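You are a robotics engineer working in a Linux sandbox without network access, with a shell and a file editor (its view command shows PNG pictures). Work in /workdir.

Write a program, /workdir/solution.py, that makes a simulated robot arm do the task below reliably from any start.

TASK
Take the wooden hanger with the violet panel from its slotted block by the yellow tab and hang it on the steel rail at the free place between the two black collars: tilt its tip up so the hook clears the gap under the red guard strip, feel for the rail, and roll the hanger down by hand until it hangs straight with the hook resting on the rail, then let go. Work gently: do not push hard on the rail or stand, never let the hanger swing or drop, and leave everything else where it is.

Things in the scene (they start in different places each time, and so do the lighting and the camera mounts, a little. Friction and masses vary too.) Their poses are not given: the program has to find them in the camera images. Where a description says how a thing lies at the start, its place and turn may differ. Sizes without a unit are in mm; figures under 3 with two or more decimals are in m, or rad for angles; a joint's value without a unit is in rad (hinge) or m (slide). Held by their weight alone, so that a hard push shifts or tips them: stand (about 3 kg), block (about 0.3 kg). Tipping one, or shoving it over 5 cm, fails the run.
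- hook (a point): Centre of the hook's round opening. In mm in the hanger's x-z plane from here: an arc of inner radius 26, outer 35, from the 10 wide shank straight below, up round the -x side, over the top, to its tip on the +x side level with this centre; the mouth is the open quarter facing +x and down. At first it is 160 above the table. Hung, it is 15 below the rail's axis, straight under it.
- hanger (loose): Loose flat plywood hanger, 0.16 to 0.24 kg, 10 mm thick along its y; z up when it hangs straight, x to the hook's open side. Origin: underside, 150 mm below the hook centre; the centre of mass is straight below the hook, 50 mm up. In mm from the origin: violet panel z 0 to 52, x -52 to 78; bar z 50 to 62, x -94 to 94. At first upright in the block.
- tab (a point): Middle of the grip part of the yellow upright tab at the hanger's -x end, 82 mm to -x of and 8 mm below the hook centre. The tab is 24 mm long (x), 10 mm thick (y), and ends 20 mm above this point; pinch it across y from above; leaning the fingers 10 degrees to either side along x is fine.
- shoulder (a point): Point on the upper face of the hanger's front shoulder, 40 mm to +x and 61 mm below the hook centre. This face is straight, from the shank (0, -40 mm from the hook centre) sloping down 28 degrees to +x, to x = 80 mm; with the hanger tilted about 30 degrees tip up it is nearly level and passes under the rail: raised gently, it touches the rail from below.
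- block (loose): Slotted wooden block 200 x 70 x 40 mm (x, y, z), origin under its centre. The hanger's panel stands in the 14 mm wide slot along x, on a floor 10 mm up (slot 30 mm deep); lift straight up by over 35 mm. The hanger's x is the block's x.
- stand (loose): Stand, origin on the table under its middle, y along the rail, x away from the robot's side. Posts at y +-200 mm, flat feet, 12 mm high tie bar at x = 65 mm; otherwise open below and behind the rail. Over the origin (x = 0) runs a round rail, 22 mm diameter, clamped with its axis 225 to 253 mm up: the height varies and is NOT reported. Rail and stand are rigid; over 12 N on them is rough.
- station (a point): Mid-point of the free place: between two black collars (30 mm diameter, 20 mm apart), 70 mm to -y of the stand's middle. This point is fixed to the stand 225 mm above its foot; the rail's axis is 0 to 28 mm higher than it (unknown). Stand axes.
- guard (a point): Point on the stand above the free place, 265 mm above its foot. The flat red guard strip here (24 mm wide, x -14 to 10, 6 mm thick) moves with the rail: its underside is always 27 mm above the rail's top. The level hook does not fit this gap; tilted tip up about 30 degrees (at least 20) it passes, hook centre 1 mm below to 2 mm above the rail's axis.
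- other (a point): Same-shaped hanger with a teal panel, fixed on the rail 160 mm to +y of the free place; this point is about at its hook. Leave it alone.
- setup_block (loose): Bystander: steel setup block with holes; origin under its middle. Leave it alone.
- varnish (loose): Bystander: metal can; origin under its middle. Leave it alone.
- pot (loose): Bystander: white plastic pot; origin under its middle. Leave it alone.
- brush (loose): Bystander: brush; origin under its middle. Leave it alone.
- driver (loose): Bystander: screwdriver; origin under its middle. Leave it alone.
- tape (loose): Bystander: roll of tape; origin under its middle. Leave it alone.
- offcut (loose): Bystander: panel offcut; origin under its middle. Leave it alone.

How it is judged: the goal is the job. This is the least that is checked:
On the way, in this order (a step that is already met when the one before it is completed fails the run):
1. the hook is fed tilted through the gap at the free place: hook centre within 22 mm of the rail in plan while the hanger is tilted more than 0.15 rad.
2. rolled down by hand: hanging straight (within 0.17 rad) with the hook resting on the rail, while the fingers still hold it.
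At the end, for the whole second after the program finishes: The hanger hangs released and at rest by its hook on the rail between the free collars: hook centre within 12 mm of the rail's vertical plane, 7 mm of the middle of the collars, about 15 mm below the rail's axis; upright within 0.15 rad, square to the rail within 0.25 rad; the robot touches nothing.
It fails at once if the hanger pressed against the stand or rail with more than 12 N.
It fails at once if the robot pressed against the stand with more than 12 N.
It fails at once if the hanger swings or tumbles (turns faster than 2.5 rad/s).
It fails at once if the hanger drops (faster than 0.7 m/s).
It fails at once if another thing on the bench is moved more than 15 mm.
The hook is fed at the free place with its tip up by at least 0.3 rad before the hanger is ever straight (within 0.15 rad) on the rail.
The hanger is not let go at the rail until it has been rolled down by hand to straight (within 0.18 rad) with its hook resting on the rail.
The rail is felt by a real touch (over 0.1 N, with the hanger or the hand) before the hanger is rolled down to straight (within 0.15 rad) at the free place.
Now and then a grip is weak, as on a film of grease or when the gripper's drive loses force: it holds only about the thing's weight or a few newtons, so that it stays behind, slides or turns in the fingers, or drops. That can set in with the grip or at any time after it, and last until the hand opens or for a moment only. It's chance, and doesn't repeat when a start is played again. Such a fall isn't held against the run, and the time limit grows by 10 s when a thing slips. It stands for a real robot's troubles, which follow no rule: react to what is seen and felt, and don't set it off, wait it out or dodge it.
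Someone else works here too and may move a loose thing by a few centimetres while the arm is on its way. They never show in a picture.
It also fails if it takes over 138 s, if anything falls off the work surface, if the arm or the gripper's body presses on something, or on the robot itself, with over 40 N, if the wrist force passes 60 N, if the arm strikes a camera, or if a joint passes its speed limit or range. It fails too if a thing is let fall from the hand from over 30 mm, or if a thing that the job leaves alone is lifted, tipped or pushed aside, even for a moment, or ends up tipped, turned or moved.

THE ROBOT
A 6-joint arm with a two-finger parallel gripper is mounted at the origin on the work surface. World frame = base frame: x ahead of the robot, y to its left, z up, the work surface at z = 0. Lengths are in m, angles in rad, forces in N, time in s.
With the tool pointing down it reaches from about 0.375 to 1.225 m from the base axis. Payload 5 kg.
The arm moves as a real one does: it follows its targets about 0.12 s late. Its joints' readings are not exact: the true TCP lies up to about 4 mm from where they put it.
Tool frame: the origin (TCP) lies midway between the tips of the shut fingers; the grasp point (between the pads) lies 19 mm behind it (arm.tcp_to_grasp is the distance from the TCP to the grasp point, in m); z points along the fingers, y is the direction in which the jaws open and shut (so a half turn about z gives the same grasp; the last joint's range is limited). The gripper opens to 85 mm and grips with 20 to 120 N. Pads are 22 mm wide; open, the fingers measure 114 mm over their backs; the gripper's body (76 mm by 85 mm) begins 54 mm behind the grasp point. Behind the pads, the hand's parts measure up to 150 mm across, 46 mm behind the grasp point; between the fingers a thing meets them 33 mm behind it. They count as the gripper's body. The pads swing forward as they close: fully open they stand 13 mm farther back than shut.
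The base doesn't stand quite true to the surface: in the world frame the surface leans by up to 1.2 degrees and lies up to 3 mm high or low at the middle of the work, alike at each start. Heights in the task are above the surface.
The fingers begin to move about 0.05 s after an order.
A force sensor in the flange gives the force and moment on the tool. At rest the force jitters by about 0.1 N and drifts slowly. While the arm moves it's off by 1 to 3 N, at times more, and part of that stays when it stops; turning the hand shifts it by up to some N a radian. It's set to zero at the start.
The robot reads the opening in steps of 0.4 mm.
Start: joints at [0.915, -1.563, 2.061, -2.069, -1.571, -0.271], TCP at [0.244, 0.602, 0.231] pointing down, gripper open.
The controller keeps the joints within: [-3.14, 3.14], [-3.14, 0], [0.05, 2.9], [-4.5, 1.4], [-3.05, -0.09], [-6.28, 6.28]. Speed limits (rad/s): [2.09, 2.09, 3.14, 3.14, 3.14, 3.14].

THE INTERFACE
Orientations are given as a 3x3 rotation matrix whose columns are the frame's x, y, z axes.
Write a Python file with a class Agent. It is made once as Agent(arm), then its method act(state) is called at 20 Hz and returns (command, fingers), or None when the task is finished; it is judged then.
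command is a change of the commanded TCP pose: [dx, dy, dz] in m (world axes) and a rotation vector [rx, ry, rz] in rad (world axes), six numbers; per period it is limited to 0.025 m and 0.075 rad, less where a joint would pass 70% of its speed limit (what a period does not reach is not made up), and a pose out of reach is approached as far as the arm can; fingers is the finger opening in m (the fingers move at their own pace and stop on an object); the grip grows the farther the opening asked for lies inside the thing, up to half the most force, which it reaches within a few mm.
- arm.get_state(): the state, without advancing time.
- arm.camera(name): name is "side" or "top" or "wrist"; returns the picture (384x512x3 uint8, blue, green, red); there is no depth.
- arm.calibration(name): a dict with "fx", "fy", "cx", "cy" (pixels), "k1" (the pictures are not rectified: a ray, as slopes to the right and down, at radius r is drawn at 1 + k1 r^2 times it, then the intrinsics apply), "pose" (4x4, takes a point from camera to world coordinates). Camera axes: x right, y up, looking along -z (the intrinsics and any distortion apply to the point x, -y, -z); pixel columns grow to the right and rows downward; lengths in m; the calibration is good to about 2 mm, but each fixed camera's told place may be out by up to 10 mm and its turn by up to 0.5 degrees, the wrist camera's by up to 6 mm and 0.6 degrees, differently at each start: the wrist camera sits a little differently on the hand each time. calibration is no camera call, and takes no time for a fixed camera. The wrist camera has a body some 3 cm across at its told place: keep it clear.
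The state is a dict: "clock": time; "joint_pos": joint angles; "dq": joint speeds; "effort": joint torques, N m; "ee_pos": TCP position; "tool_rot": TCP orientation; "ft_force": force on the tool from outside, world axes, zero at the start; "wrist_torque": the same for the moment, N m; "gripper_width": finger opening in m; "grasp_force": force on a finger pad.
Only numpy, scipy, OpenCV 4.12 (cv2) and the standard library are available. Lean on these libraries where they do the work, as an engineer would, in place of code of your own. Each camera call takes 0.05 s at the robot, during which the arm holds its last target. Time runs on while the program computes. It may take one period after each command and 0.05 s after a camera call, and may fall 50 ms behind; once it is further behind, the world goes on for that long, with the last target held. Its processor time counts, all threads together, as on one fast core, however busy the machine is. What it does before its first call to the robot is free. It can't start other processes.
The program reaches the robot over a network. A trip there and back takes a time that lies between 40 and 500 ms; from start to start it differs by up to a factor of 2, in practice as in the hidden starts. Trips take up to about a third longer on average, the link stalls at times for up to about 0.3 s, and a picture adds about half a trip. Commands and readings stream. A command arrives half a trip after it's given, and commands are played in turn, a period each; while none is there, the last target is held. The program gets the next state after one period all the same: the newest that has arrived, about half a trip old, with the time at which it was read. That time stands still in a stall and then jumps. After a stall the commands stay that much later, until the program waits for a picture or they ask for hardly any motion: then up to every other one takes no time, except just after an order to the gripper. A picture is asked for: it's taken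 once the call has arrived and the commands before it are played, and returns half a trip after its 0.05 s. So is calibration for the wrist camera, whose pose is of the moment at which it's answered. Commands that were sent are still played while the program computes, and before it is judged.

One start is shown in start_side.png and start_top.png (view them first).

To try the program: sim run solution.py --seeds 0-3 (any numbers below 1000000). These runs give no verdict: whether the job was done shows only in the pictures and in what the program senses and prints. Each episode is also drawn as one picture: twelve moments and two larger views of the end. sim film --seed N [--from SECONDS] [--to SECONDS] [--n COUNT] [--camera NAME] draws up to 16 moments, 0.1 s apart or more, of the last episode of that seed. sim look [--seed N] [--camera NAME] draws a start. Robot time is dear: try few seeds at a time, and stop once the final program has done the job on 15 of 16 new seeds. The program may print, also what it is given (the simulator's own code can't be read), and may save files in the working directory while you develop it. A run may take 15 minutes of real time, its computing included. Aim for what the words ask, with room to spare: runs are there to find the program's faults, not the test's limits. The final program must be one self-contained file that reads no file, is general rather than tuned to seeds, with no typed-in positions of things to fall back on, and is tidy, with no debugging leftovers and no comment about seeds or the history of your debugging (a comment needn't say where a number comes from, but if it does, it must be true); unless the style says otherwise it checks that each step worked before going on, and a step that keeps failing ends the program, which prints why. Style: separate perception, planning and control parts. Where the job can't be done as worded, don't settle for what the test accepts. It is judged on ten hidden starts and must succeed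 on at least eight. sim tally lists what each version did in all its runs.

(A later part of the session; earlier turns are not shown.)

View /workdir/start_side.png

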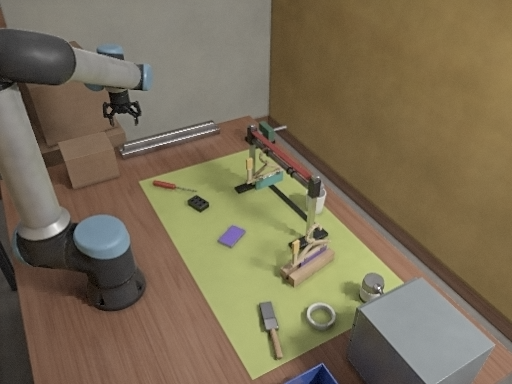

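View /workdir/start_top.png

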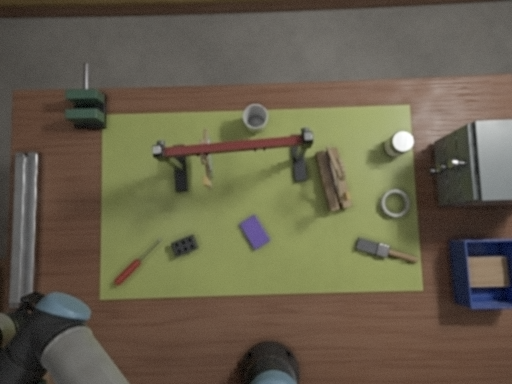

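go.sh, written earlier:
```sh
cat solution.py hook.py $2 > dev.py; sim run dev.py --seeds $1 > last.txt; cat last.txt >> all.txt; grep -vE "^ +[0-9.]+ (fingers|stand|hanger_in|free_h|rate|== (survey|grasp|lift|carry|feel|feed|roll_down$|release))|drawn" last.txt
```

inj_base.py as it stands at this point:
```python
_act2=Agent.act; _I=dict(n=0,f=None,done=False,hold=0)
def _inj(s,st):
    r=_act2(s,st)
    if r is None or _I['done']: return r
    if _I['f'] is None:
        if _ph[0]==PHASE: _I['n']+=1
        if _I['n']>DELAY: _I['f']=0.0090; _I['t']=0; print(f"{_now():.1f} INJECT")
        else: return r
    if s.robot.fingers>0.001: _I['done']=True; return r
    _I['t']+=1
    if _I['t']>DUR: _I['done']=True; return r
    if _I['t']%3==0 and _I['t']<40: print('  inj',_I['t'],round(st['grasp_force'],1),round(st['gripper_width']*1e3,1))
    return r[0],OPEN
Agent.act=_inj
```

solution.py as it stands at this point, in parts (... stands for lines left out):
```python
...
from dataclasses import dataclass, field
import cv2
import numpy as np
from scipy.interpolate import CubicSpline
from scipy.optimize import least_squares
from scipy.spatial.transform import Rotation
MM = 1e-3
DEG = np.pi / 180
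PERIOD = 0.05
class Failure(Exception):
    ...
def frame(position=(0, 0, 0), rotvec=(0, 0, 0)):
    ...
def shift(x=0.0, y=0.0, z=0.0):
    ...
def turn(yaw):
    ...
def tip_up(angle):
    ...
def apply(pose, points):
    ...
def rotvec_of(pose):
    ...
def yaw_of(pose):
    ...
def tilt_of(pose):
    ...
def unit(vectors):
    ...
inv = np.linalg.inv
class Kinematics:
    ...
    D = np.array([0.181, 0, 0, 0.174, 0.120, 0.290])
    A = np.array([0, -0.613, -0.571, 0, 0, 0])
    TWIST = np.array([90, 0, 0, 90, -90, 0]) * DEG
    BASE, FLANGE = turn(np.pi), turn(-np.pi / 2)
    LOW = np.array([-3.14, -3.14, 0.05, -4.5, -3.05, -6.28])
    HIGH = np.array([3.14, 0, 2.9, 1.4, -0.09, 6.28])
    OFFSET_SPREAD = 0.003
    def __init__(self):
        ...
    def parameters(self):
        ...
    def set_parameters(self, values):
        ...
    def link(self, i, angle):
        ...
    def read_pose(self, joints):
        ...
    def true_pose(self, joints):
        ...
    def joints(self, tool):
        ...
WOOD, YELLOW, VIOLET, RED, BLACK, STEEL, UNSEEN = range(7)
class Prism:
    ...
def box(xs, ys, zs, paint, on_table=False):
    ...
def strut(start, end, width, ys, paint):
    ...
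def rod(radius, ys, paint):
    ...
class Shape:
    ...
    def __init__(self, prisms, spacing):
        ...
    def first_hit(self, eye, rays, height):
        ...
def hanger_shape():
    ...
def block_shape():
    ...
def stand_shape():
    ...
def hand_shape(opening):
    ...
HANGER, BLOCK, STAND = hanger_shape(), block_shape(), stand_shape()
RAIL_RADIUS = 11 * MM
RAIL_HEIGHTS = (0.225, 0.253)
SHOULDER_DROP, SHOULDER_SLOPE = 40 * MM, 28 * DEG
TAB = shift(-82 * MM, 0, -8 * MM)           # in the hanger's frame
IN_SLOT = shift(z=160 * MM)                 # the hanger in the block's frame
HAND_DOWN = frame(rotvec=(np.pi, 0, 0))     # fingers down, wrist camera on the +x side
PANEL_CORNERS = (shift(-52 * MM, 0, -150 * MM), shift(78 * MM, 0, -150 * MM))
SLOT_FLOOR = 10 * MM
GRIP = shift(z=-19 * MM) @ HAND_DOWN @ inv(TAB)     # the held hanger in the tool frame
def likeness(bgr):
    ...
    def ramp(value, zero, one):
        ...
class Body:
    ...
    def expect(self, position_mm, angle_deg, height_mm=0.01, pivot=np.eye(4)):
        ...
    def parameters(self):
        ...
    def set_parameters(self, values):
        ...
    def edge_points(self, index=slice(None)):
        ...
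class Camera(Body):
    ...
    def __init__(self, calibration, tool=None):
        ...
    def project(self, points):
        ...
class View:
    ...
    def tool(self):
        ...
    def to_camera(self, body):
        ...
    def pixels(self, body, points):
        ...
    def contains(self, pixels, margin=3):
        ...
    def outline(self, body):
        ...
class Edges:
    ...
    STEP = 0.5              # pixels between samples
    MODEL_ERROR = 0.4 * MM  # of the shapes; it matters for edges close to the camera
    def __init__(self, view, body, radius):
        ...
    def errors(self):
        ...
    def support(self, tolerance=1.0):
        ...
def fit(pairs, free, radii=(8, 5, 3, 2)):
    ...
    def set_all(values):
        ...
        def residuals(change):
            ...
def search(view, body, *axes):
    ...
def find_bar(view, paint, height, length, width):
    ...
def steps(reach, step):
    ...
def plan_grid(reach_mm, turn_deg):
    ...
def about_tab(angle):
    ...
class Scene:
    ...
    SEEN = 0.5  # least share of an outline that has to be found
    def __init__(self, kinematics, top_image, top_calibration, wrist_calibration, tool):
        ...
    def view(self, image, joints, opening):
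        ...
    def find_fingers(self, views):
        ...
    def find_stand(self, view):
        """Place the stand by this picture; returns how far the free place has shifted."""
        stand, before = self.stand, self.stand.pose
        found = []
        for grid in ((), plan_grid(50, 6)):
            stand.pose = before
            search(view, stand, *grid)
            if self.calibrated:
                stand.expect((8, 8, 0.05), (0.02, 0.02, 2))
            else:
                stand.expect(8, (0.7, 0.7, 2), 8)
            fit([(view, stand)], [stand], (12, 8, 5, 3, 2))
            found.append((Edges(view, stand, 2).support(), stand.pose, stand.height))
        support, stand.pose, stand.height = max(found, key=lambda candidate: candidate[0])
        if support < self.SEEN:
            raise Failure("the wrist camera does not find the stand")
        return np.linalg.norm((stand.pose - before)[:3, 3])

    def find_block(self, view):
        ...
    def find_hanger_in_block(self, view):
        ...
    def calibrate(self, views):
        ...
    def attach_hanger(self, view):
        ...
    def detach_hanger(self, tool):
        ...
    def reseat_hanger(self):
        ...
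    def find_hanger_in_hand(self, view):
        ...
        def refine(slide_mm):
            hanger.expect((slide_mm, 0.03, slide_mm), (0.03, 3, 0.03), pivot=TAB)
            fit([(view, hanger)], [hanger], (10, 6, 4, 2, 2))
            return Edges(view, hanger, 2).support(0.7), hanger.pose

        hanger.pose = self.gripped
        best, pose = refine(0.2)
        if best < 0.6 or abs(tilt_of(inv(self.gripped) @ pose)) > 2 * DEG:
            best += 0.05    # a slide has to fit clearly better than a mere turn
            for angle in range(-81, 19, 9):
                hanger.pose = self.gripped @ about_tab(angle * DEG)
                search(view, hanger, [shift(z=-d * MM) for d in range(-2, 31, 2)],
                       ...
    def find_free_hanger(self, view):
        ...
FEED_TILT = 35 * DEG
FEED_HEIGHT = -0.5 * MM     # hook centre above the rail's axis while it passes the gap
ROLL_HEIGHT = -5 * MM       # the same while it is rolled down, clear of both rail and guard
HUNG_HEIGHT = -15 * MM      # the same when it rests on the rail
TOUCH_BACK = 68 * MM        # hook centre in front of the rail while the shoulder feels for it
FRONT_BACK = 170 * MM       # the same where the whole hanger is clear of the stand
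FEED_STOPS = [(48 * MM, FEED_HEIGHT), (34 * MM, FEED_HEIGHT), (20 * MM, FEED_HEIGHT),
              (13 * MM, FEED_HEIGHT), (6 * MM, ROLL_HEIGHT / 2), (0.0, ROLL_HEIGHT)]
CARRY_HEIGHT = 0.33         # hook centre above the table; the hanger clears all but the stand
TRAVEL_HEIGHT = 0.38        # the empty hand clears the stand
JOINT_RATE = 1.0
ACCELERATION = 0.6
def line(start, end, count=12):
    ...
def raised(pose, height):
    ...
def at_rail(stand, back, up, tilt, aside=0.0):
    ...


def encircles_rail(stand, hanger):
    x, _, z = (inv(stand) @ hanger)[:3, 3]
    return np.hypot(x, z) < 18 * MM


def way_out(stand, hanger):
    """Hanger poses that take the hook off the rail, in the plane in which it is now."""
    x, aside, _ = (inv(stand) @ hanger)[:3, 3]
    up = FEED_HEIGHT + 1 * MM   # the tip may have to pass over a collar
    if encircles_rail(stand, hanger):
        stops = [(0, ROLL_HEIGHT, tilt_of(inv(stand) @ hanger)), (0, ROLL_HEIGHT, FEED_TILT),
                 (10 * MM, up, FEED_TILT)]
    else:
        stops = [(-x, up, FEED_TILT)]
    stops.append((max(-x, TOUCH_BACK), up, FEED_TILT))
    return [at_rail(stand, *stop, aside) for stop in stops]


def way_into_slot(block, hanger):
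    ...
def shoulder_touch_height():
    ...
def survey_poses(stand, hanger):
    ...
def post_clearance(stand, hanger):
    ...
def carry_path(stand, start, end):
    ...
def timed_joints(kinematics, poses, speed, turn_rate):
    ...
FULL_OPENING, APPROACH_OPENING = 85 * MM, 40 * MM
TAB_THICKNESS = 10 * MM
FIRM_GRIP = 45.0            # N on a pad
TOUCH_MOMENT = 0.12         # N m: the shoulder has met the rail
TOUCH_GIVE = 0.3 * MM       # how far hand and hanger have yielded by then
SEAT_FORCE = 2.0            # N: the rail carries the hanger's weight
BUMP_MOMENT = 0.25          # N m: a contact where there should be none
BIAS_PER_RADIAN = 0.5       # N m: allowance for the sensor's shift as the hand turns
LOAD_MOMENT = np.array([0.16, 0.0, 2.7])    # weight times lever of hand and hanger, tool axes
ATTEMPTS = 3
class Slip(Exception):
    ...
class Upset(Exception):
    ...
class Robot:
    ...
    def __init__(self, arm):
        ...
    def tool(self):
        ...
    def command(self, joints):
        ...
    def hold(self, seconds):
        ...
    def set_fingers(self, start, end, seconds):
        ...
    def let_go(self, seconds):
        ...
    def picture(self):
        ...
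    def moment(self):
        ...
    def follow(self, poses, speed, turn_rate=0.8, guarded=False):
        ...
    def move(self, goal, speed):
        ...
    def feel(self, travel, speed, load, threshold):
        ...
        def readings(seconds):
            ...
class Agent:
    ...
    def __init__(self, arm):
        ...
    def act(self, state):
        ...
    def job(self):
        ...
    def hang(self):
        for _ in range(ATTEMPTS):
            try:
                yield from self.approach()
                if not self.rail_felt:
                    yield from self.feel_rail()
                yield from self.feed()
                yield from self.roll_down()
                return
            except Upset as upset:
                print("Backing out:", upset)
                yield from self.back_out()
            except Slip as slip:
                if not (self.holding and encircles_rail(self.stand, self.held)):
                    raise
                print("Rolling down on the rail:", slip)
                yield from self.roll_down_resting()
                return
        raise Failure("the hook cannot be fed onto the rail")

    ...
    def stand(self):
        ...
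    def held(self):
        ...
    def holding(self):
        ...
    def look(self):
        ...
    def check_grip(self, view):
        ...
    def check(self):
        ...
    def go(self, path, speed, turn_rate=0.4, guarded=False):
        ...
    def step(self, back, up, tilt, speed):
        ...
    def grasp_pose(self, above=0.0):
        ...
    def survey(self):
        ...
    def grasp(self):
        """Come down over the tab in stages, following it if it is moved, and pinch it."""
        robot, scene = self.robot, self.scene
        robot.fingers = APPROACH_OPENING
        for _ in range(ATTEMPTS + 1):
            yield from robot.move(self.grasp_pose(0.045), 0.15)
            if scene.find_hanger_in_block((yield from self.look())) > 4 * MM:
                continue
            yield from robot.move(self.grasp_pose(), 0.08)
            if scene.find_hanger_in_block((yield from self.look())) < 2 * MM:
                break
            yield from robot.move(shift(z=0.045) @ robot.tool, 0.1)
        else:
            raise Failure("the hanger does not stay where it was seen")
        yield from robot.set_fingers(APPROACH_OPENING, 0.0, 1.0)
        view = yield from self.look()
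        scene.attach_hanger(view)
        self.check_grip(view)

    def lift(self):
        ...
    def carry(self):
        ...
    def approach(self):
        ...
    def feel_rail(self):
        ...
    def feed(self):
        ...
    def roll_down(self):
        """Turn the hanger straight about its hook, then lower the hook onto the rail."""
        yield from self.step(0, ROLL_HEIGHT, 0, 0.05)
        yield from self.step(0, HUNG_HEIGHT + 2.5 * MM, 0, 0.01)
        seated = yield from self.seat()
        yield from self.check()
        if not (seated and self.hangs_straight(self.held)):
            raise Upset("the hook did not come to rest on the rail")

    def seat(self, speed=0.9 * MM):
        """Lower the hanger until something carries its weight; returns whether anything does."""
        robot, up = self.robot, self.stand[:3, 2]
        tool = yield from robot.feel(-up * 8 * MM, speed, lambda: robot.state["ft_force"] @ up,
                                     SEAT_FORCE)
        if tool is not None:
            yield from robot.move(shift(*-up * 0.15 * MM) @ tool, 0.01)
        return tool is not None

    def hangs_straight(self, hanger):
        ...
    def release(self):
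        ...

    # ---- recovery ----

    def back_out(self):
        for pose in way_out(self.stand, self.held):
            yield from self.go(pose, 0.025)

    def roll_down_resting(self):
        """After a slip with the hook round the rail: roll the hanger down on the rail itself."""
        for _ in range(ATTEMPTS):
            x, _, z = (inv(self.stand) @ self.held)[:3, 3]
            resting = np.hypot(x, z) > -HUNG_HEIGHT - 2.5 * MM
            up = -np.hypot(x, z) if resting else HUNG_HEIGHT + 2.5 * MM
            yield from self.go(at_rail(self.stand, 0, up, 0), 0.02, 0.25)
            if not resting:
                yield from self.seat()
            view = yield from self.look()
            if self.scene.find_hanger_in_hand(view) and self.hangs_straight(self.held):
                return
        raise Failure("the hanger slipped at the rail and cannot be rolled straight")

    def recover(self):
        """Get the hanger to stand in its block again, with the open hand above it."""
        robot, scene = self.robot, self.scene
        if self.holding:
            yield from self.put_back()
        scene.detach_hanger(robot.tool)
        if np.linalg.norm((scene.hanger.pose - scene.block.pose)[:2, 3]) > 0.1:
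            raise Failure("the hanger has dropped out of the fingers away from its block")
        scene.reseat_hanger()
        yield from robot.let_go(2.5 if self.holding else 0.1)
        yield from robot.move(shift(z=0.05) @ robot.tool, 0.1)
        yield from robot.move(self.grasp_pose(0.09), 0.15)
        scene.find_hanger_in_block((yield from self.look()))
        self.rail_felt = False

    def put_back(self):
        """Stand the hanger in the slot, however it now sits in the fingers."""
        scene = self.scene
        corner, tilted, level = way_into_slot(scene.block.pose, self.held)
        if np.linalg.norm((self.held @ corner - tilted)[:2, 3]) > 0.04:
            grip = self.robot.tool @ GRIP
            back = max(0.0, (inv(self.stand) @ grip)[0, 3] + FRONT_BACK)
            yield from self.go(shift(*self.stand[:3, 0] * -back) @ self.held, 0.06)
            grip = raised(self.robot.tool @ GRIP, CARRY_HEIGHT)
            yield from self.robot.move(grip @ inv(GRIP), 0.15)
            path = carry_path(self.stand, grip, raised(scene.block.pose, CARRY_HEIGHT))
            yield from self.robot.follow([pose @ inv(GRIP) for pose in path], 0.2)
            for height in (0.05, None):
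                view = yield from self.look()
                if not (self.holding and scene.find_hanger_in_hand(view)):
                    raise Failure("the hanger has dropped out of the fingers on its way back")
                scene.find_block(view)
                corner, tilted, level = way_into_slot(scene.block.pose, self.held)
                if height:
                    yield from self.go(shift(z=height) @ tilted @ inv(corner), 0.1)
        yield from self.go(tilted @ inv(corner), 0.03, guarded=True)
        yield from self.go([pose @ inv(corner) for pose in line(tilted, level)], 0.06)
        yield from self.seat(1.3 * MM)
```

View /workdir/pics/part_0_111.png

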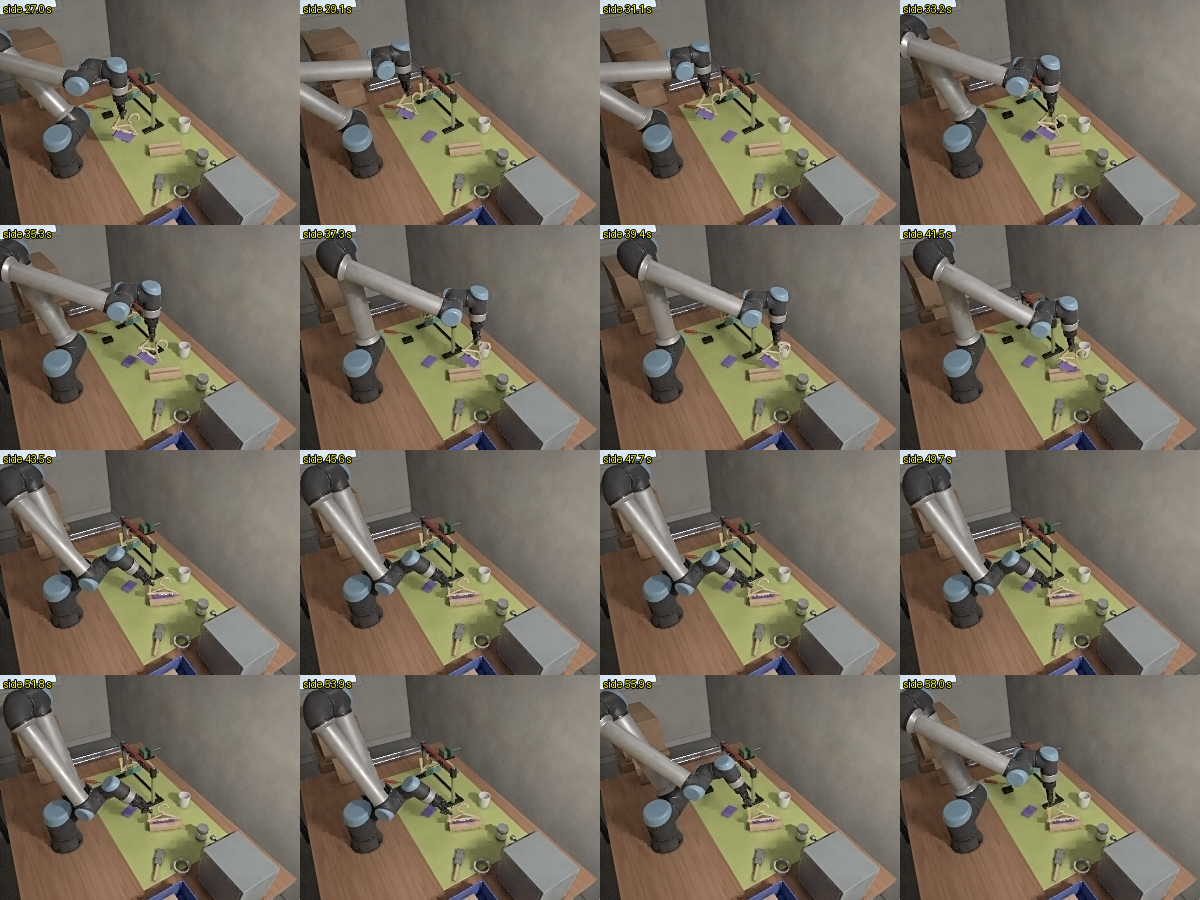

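```bash
cd /workdir; python3 - <<'E'
s=open('solution.py').read()
def rep(a,b):
    global s
    assert s.count(a)==1,(s.count(a),a); s=s.replace(a,b)
def cut(a,b,new):
    global s
    i=s.index(a);j=s.index(b,i) if b else len(s); s=s[:i]+new+s[j:]
rep('''        support, stand.pose, stand.height = max(found, key=lambda candidate: candidate[0])
        if support < self.SEEN:''','''        _, stand.pose, stand.height = max(found, key=lambda candidate: candidate[0])
        if Edges(view, stand, 5).support(2.5) < self.SEEN:''')
rep("range(-2, 31, 2)","range(-2, 39, 2)")
rep('''def way_out(''','''def lies_on_rail(stand, hanger):
    """Whether a hanger that has slipped was caught by its hook."""
    x, _, z = (inv(stand) @ hanger)[:3, 3]
    return x > -38 * MM and z > -20 * MM


def way_out(''')
rep("self.holding and encircles_rail(self.stand, self.held)","self.holding and lies_on_rail(self.stand, self.held)")
rep('''print("Rolling down on the rail:", slip)
                yield from self.roll_down_resting()''','''print("Going on with the hook on the rail:", slip)
                yield from self.finish_on_rail()''')
cut("    def roll_down_resting","    def recover",'''    def finish_on_rail(self):
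        """After a slip that the rail has caught: slide the hook home and roll it down there.

        The motions suit both a grip that is firm again and one in which the tab turns freely.
        """
        if not encircles_rail(self.stand, self.held):
            back = -(inv(self.stand) @ self.held)[0, 3]
            for stop in ((back, FEED_HEIGHT), *FEED_STOPS[-3:]):
                yield from self.go(at_rail(self.stand, *stop, FEED_TILT), 0.012)
            yield from self.find_slipped_hanger()
        for _ in range(ATTEMPTS):
            if not encircles_rail(self.stand, self.held):
                break
            yield from self.go(at_rail(self.stand, 0, HUNG_HEIGHT + 2.5 * MM, 0), 0.03, 0.25)
            if not (yield from self.seat(6 * MM)):  # the rail was carrying it all along
                yield from self.go(at_rail(self.stand, 0, HUNG_HEIGHT, 0), 0.01)
            yield from self.find_slipped_hanger()
            if self.hangs_straight(self.held):
                return
        raise Failure("the hanger slipped at the rail and cannot be rolled straight")

    def find_slipped_hanger(self):
        view = yield from self.look()
        if not (self.holding and self.scene.find_hanger_in_hand(view)):
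            raise Failure("the slipping hanger has left the fingers")
        return view

''')
rep("def seat(self, speed=0.9 * MM):","def seat(self, reach, speed=0.9 * MM):")
rep("robot.feel(-up * 8 * MM, speed, lambda: robot.state[\"ft_force\"] @ up,\n                                     SEAT_FORCE)","robot.feel(-up * reach, speed, lambda: robot.state[\"ft_force\"] @ up,\n                                     SEAT_FORCE)")
rep("seated = yield from self.seat()","seated = yield from self.seat(8 * MM)")
rep("self.seat(1.3 * MM)","self.seat(5 * MM, 1.4 * MM)")
rep("        scene.find_hanger_in_block((yield from self.look()))\n        self.rail_felt = False\n","        scene.find_hanger_in_block((yield from self.look()))\n")
rep("let_go(2.5 if","let_go(2.0 if")
cut("            grip = self.robot.tool @ GRIP\n","        yield from self.go(tilted @ inv(corner), 0.03",'''            back = max(0.0, (inv(self.stand) @ robot.tool @ GRIP)[0, 3] + FRONT_BACK)
            away = self.stand[:3, :3] @ (-back, 0, back / 4)
            yield from robot.move(shift(*away) @ robot.tool, 0.08)
            start = raised(robot.tool @ GRIP, CARRY_HEIGHT)
            yield from robot.move(start @ inv(GRIP), 0.2)
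            path = carry_path(self.stand, start, raised(scene.block.pose, CARRY_HEIGHT))
            yield from robot.follow([pose @ inv(GRIP) for pose in path], 0.25)
            scene.find_block((yield from self.find_slipped_hanger()))
            corner, tilted, level = way_into_slot(scene.block.pose, self.held)
            yield from self.go(shift(z=0.045) @ tilted @ inv(corner), 0.12)
            scene.find_block((yield from self.find_slipped_hanger()))
            corner, tilted, level = way_into_slot(scene.block.pose, self.held)
''')
rep('''now sits in the fingers."""
        scene = self.scene''','''now sits in the fingers."""
        robot, scene = self.robot, self.scene''')
rep("for pose in line(tilted, level)], 0.06)","for pose in line(tilted, level)], 0.08)")
open('solution.py','w').write(s)
E
sed -i 's/roll_down_resting/finish_on_rail/' hook.py; sed -i "s/_I\['t'\]%3==0 and _I\['t'\]<40/_I['t']==16/" inj_base.py
mk(){ (echo "PHASE,DELAY,DUR,OPEN=$1"; cat inj_base.py) > inj.py; }
mk "'feed',58,1000,0.00993"; sh go.sh 112 inj.py; grep -E "in_hand" last.txt | tail -5
mk "'feel_rail',10,8,0.00993"; sh go.sh 113 inj.py; grep -E "in_hand|block" last.txt | sed -n '8,18p'
mk "'lift',0,1000,0.00998"; sh go.sh 114 inj.py; grep -E "in_hand|block" last.txt | sed -n '5,12p'
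```

```text
seed 112: ran (88.85 s, 7.47 s of it while the program computed)
  peaks (forces smoothed over 0.04 s; joint_speed as a share of its limit): {'wrist_N': 4.03, 'joint_speed': 0.39}
  printed:
       feel True rise at rest 0.33
    47.8 INJECT
    Going on with the hook on the rail: the grip is weak
     48.3 == finish_on_rail
      inj 16 4.6 9.8
       feel True rise at rest 0.44
       hung [  0.26  -0.03 -15.56] [-0.01 27.22 -0.01]
       feel False rise at rest 0.68
       hung [ -0.98   0.03 -16.57] [-0.   -3.86  0.01]
       hung [  0.71  -1.08 -15.99] [-0.61 -0.9  -0.36]
    The hanger hangs at the free place.
       rise -0.23 guard share {'carry': 0.24, 'feel_rail': 0.31, 'feed': 0.25} minsupport {'stand': 0.79, 'hanger_in_block': 0.84, 'hanger_in_hand': 0.64, 'free_hanger': 0.72}
    saved d/r208038_33.pkl
1 run
     48.3 hanger_in_hand 0.0s [0.01 0.87 0.05] [ 0.02  0.65 -1.06] s=0.85 -> True
     53.3 hanger_in_hand 0.9s [  5.46   0.78 -36.39] [ -0.14 -17.7   -1.06] s=0.74 -> True
     63.2 hanger_in_hand 0.8s [-0.08  0.86  0.01] [ 0.11  9.5  -1.07] s=0.71 -> True
     80.0 hanger_in_hand 0.9s [-1.5   0.9  -6.92] [ 0.07  5.65 -1.06] s=0.64 -> True
       rise -0.23 guard share {'carry': 0.24, 'feel_rail': 0.31, 'feed': 0.25} minsupport {'stand': 0.79, 'hanger_in_block': 0.84, 'hanger_in_hand': 0.64, 'free_hanger': 0.72}
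seed 113: ran (125.26 s, 11.0 s of it while the program computed)
  peaks (forces smoothed over 0.04 s; joint_speed as a share of its limit): {'wrist_N': 18.44, 'joint_speed': 0.46}
  printed:
    35.6 INJECT
    Taking a new grip: the hanger has moved in the fingers
     37.4 == recover
     37.4 == put_back
       feel True rise at rest 3.34
       feel True rise at rest 0.37
       feel True rise at rest 4.11
       hung [ -0.02  -0.04 -16.18] [-0.   -0.   -0.01]
       hung [ -0.1   -0.47 -15.8 ] [-0.07 -0.83 -0.2 ]
    The hanger hangs at the free place.
       rise -0.1 guard share {'carry': 0.45, 'feel_rail': 3.78, 'put_back': 0.42, 'feed': 0.31, 'roll_down': 0.36} minsupport {'stand': 0.83, 'hanger_in_block': 0.86, 'hanger_in_hand': 0.86, 'free_hanger': 0.79}
    saved d/r209350_62.pkl
1 run
     32.1 hanger_in_hand 0.0s [0.7  0.17 0.38] [-0.16  0.45 -0.46] s=0.94 -> True
     34.9 hanger_in_hand 0.0s [0.76 0.17 0.35] [-0.15  0.3  -0.45] s=0.87 -> True
     37.4 hanger_in_hand 0.9s [-9.06  0.24 -2.02] [ 0.06 51.92 -0.5 ] s=0.88 -> True
     44.4 hanger_in_hand 1.0s [-9.79  0.25 -2.92] [ 0.06 51.48 -0.5 ] s=0.94 -> True
     48.3 hanger_in_hand 1.0s [-8.92  0.24 -2.47] [ 0.07 52.39 -0.5 ] s=0.90 -> True
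     64.9 hanger_in_block 0.3s [ 543.92 -279.29  161.77] [ -0.03   0.52 -25.57] s=0.96,0.86 -> 6.0
     66.6 hanger_in_block 0.2s [ 544.04 -279.29  161.81] [ -0.08   0.54 -25.49] s=0.96,0.88 -> 0.1
     68.5 hanger_in_block 0.2s [ 544.06 -279.11  161.89] [ -0.09   0.56 -25.34] s=0.95,0.89 -> 0.1
     70.5 hanger_in_hand 0.0s [0.97 0.09 0.39] [-0.19  0.6  -0.35] s=0.91 -> True
     72.6 hanger_in_hand 0.0s [0.85 0.09 0.38] [-0.18  0.43 -0.34] s=0.89 -> True
     77.9 hanger_in_hand 0.0s [0.97 0.09 0.34] [-0.18  0.37 -0.35] s=0.91 -> True
seed 114: ran (99.92 s, 15.49 s of it while the program computed)
  peaks (forces smoothed over 0.04 s; joint_speed as a share of its limit): {'wrist_N': 9.46, 'joint_speed': 0.35}
  printed:
    21.8 INJECT
      inj 16 1.0 9.8
    Taking a new grip: the hanger has moved in the fingers
     24.0 == recover
     24.0 == put_back
       feel True rise at rest 25
       feel True rise at rest 0.4
       feel True rise at rest 4.3
       hung [ -0.06  -0.25 -15.23] [ 0.    0.06 -0.03]
       hung [  0.18  -1.19 -15.16] [-0.75  0.64 -1.56]
    The hanger hangs at the free place.
       rise -1.96 guard share {'put_back': 0.09, 'carry': 0.3, 'feel_rail': 0.2, 'feed': 0.22, 'roll_down': 0.23} minsupport {'stand': 0.86, 'hanger_in_block': 0.72, 'hanger_in_hand': 0.68, 'free_hanger': 0.73}
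    saved d/r210482_29.pkl
1 run
     21.8 hanger_in_hand 0.0s [ 0.16 -0.8  -0.02] [0.49 0.16 0.21] s=0.87 -> True
     24.0 hanger_in_hand 0.9s [-0.28 -0.79 -1.4 ] [ 0.45 20.38  0.29] s=0.83 -> True
     33.8 hanger_in_block 0.3s [ 538.18 -278.14  161.47] [0.28 0.44 8.69] s=1.00,0.87 -> 24.9
     35.7 hanger_in_block 0.3s [ 538.71 -278.46  161.51] [0.07 0.45 8.47] s=0.91,0.85 -> 0.5
     37.7 hanger_in_block 0.2s [ 538.33 -277.91  161.51] [0.52 0.51 9.19] s=0.93,0.85 -> 0.5
     39.8 hanger_in_hand 0.0s [-0.32 -0.44  0.31] [0.24 0.39 0.25] s=0.86 -> True
     42.0 hanger_in_hand 0.0s [-0.3  -0.44  0.33] [0.24 0.44 0.25] s=0.78 -> True
     46.5 hanger_in_hand 0.9s [-0.41 -0.45  0.31] [0.23 0.6  0.24] s=0.77 -> True
```

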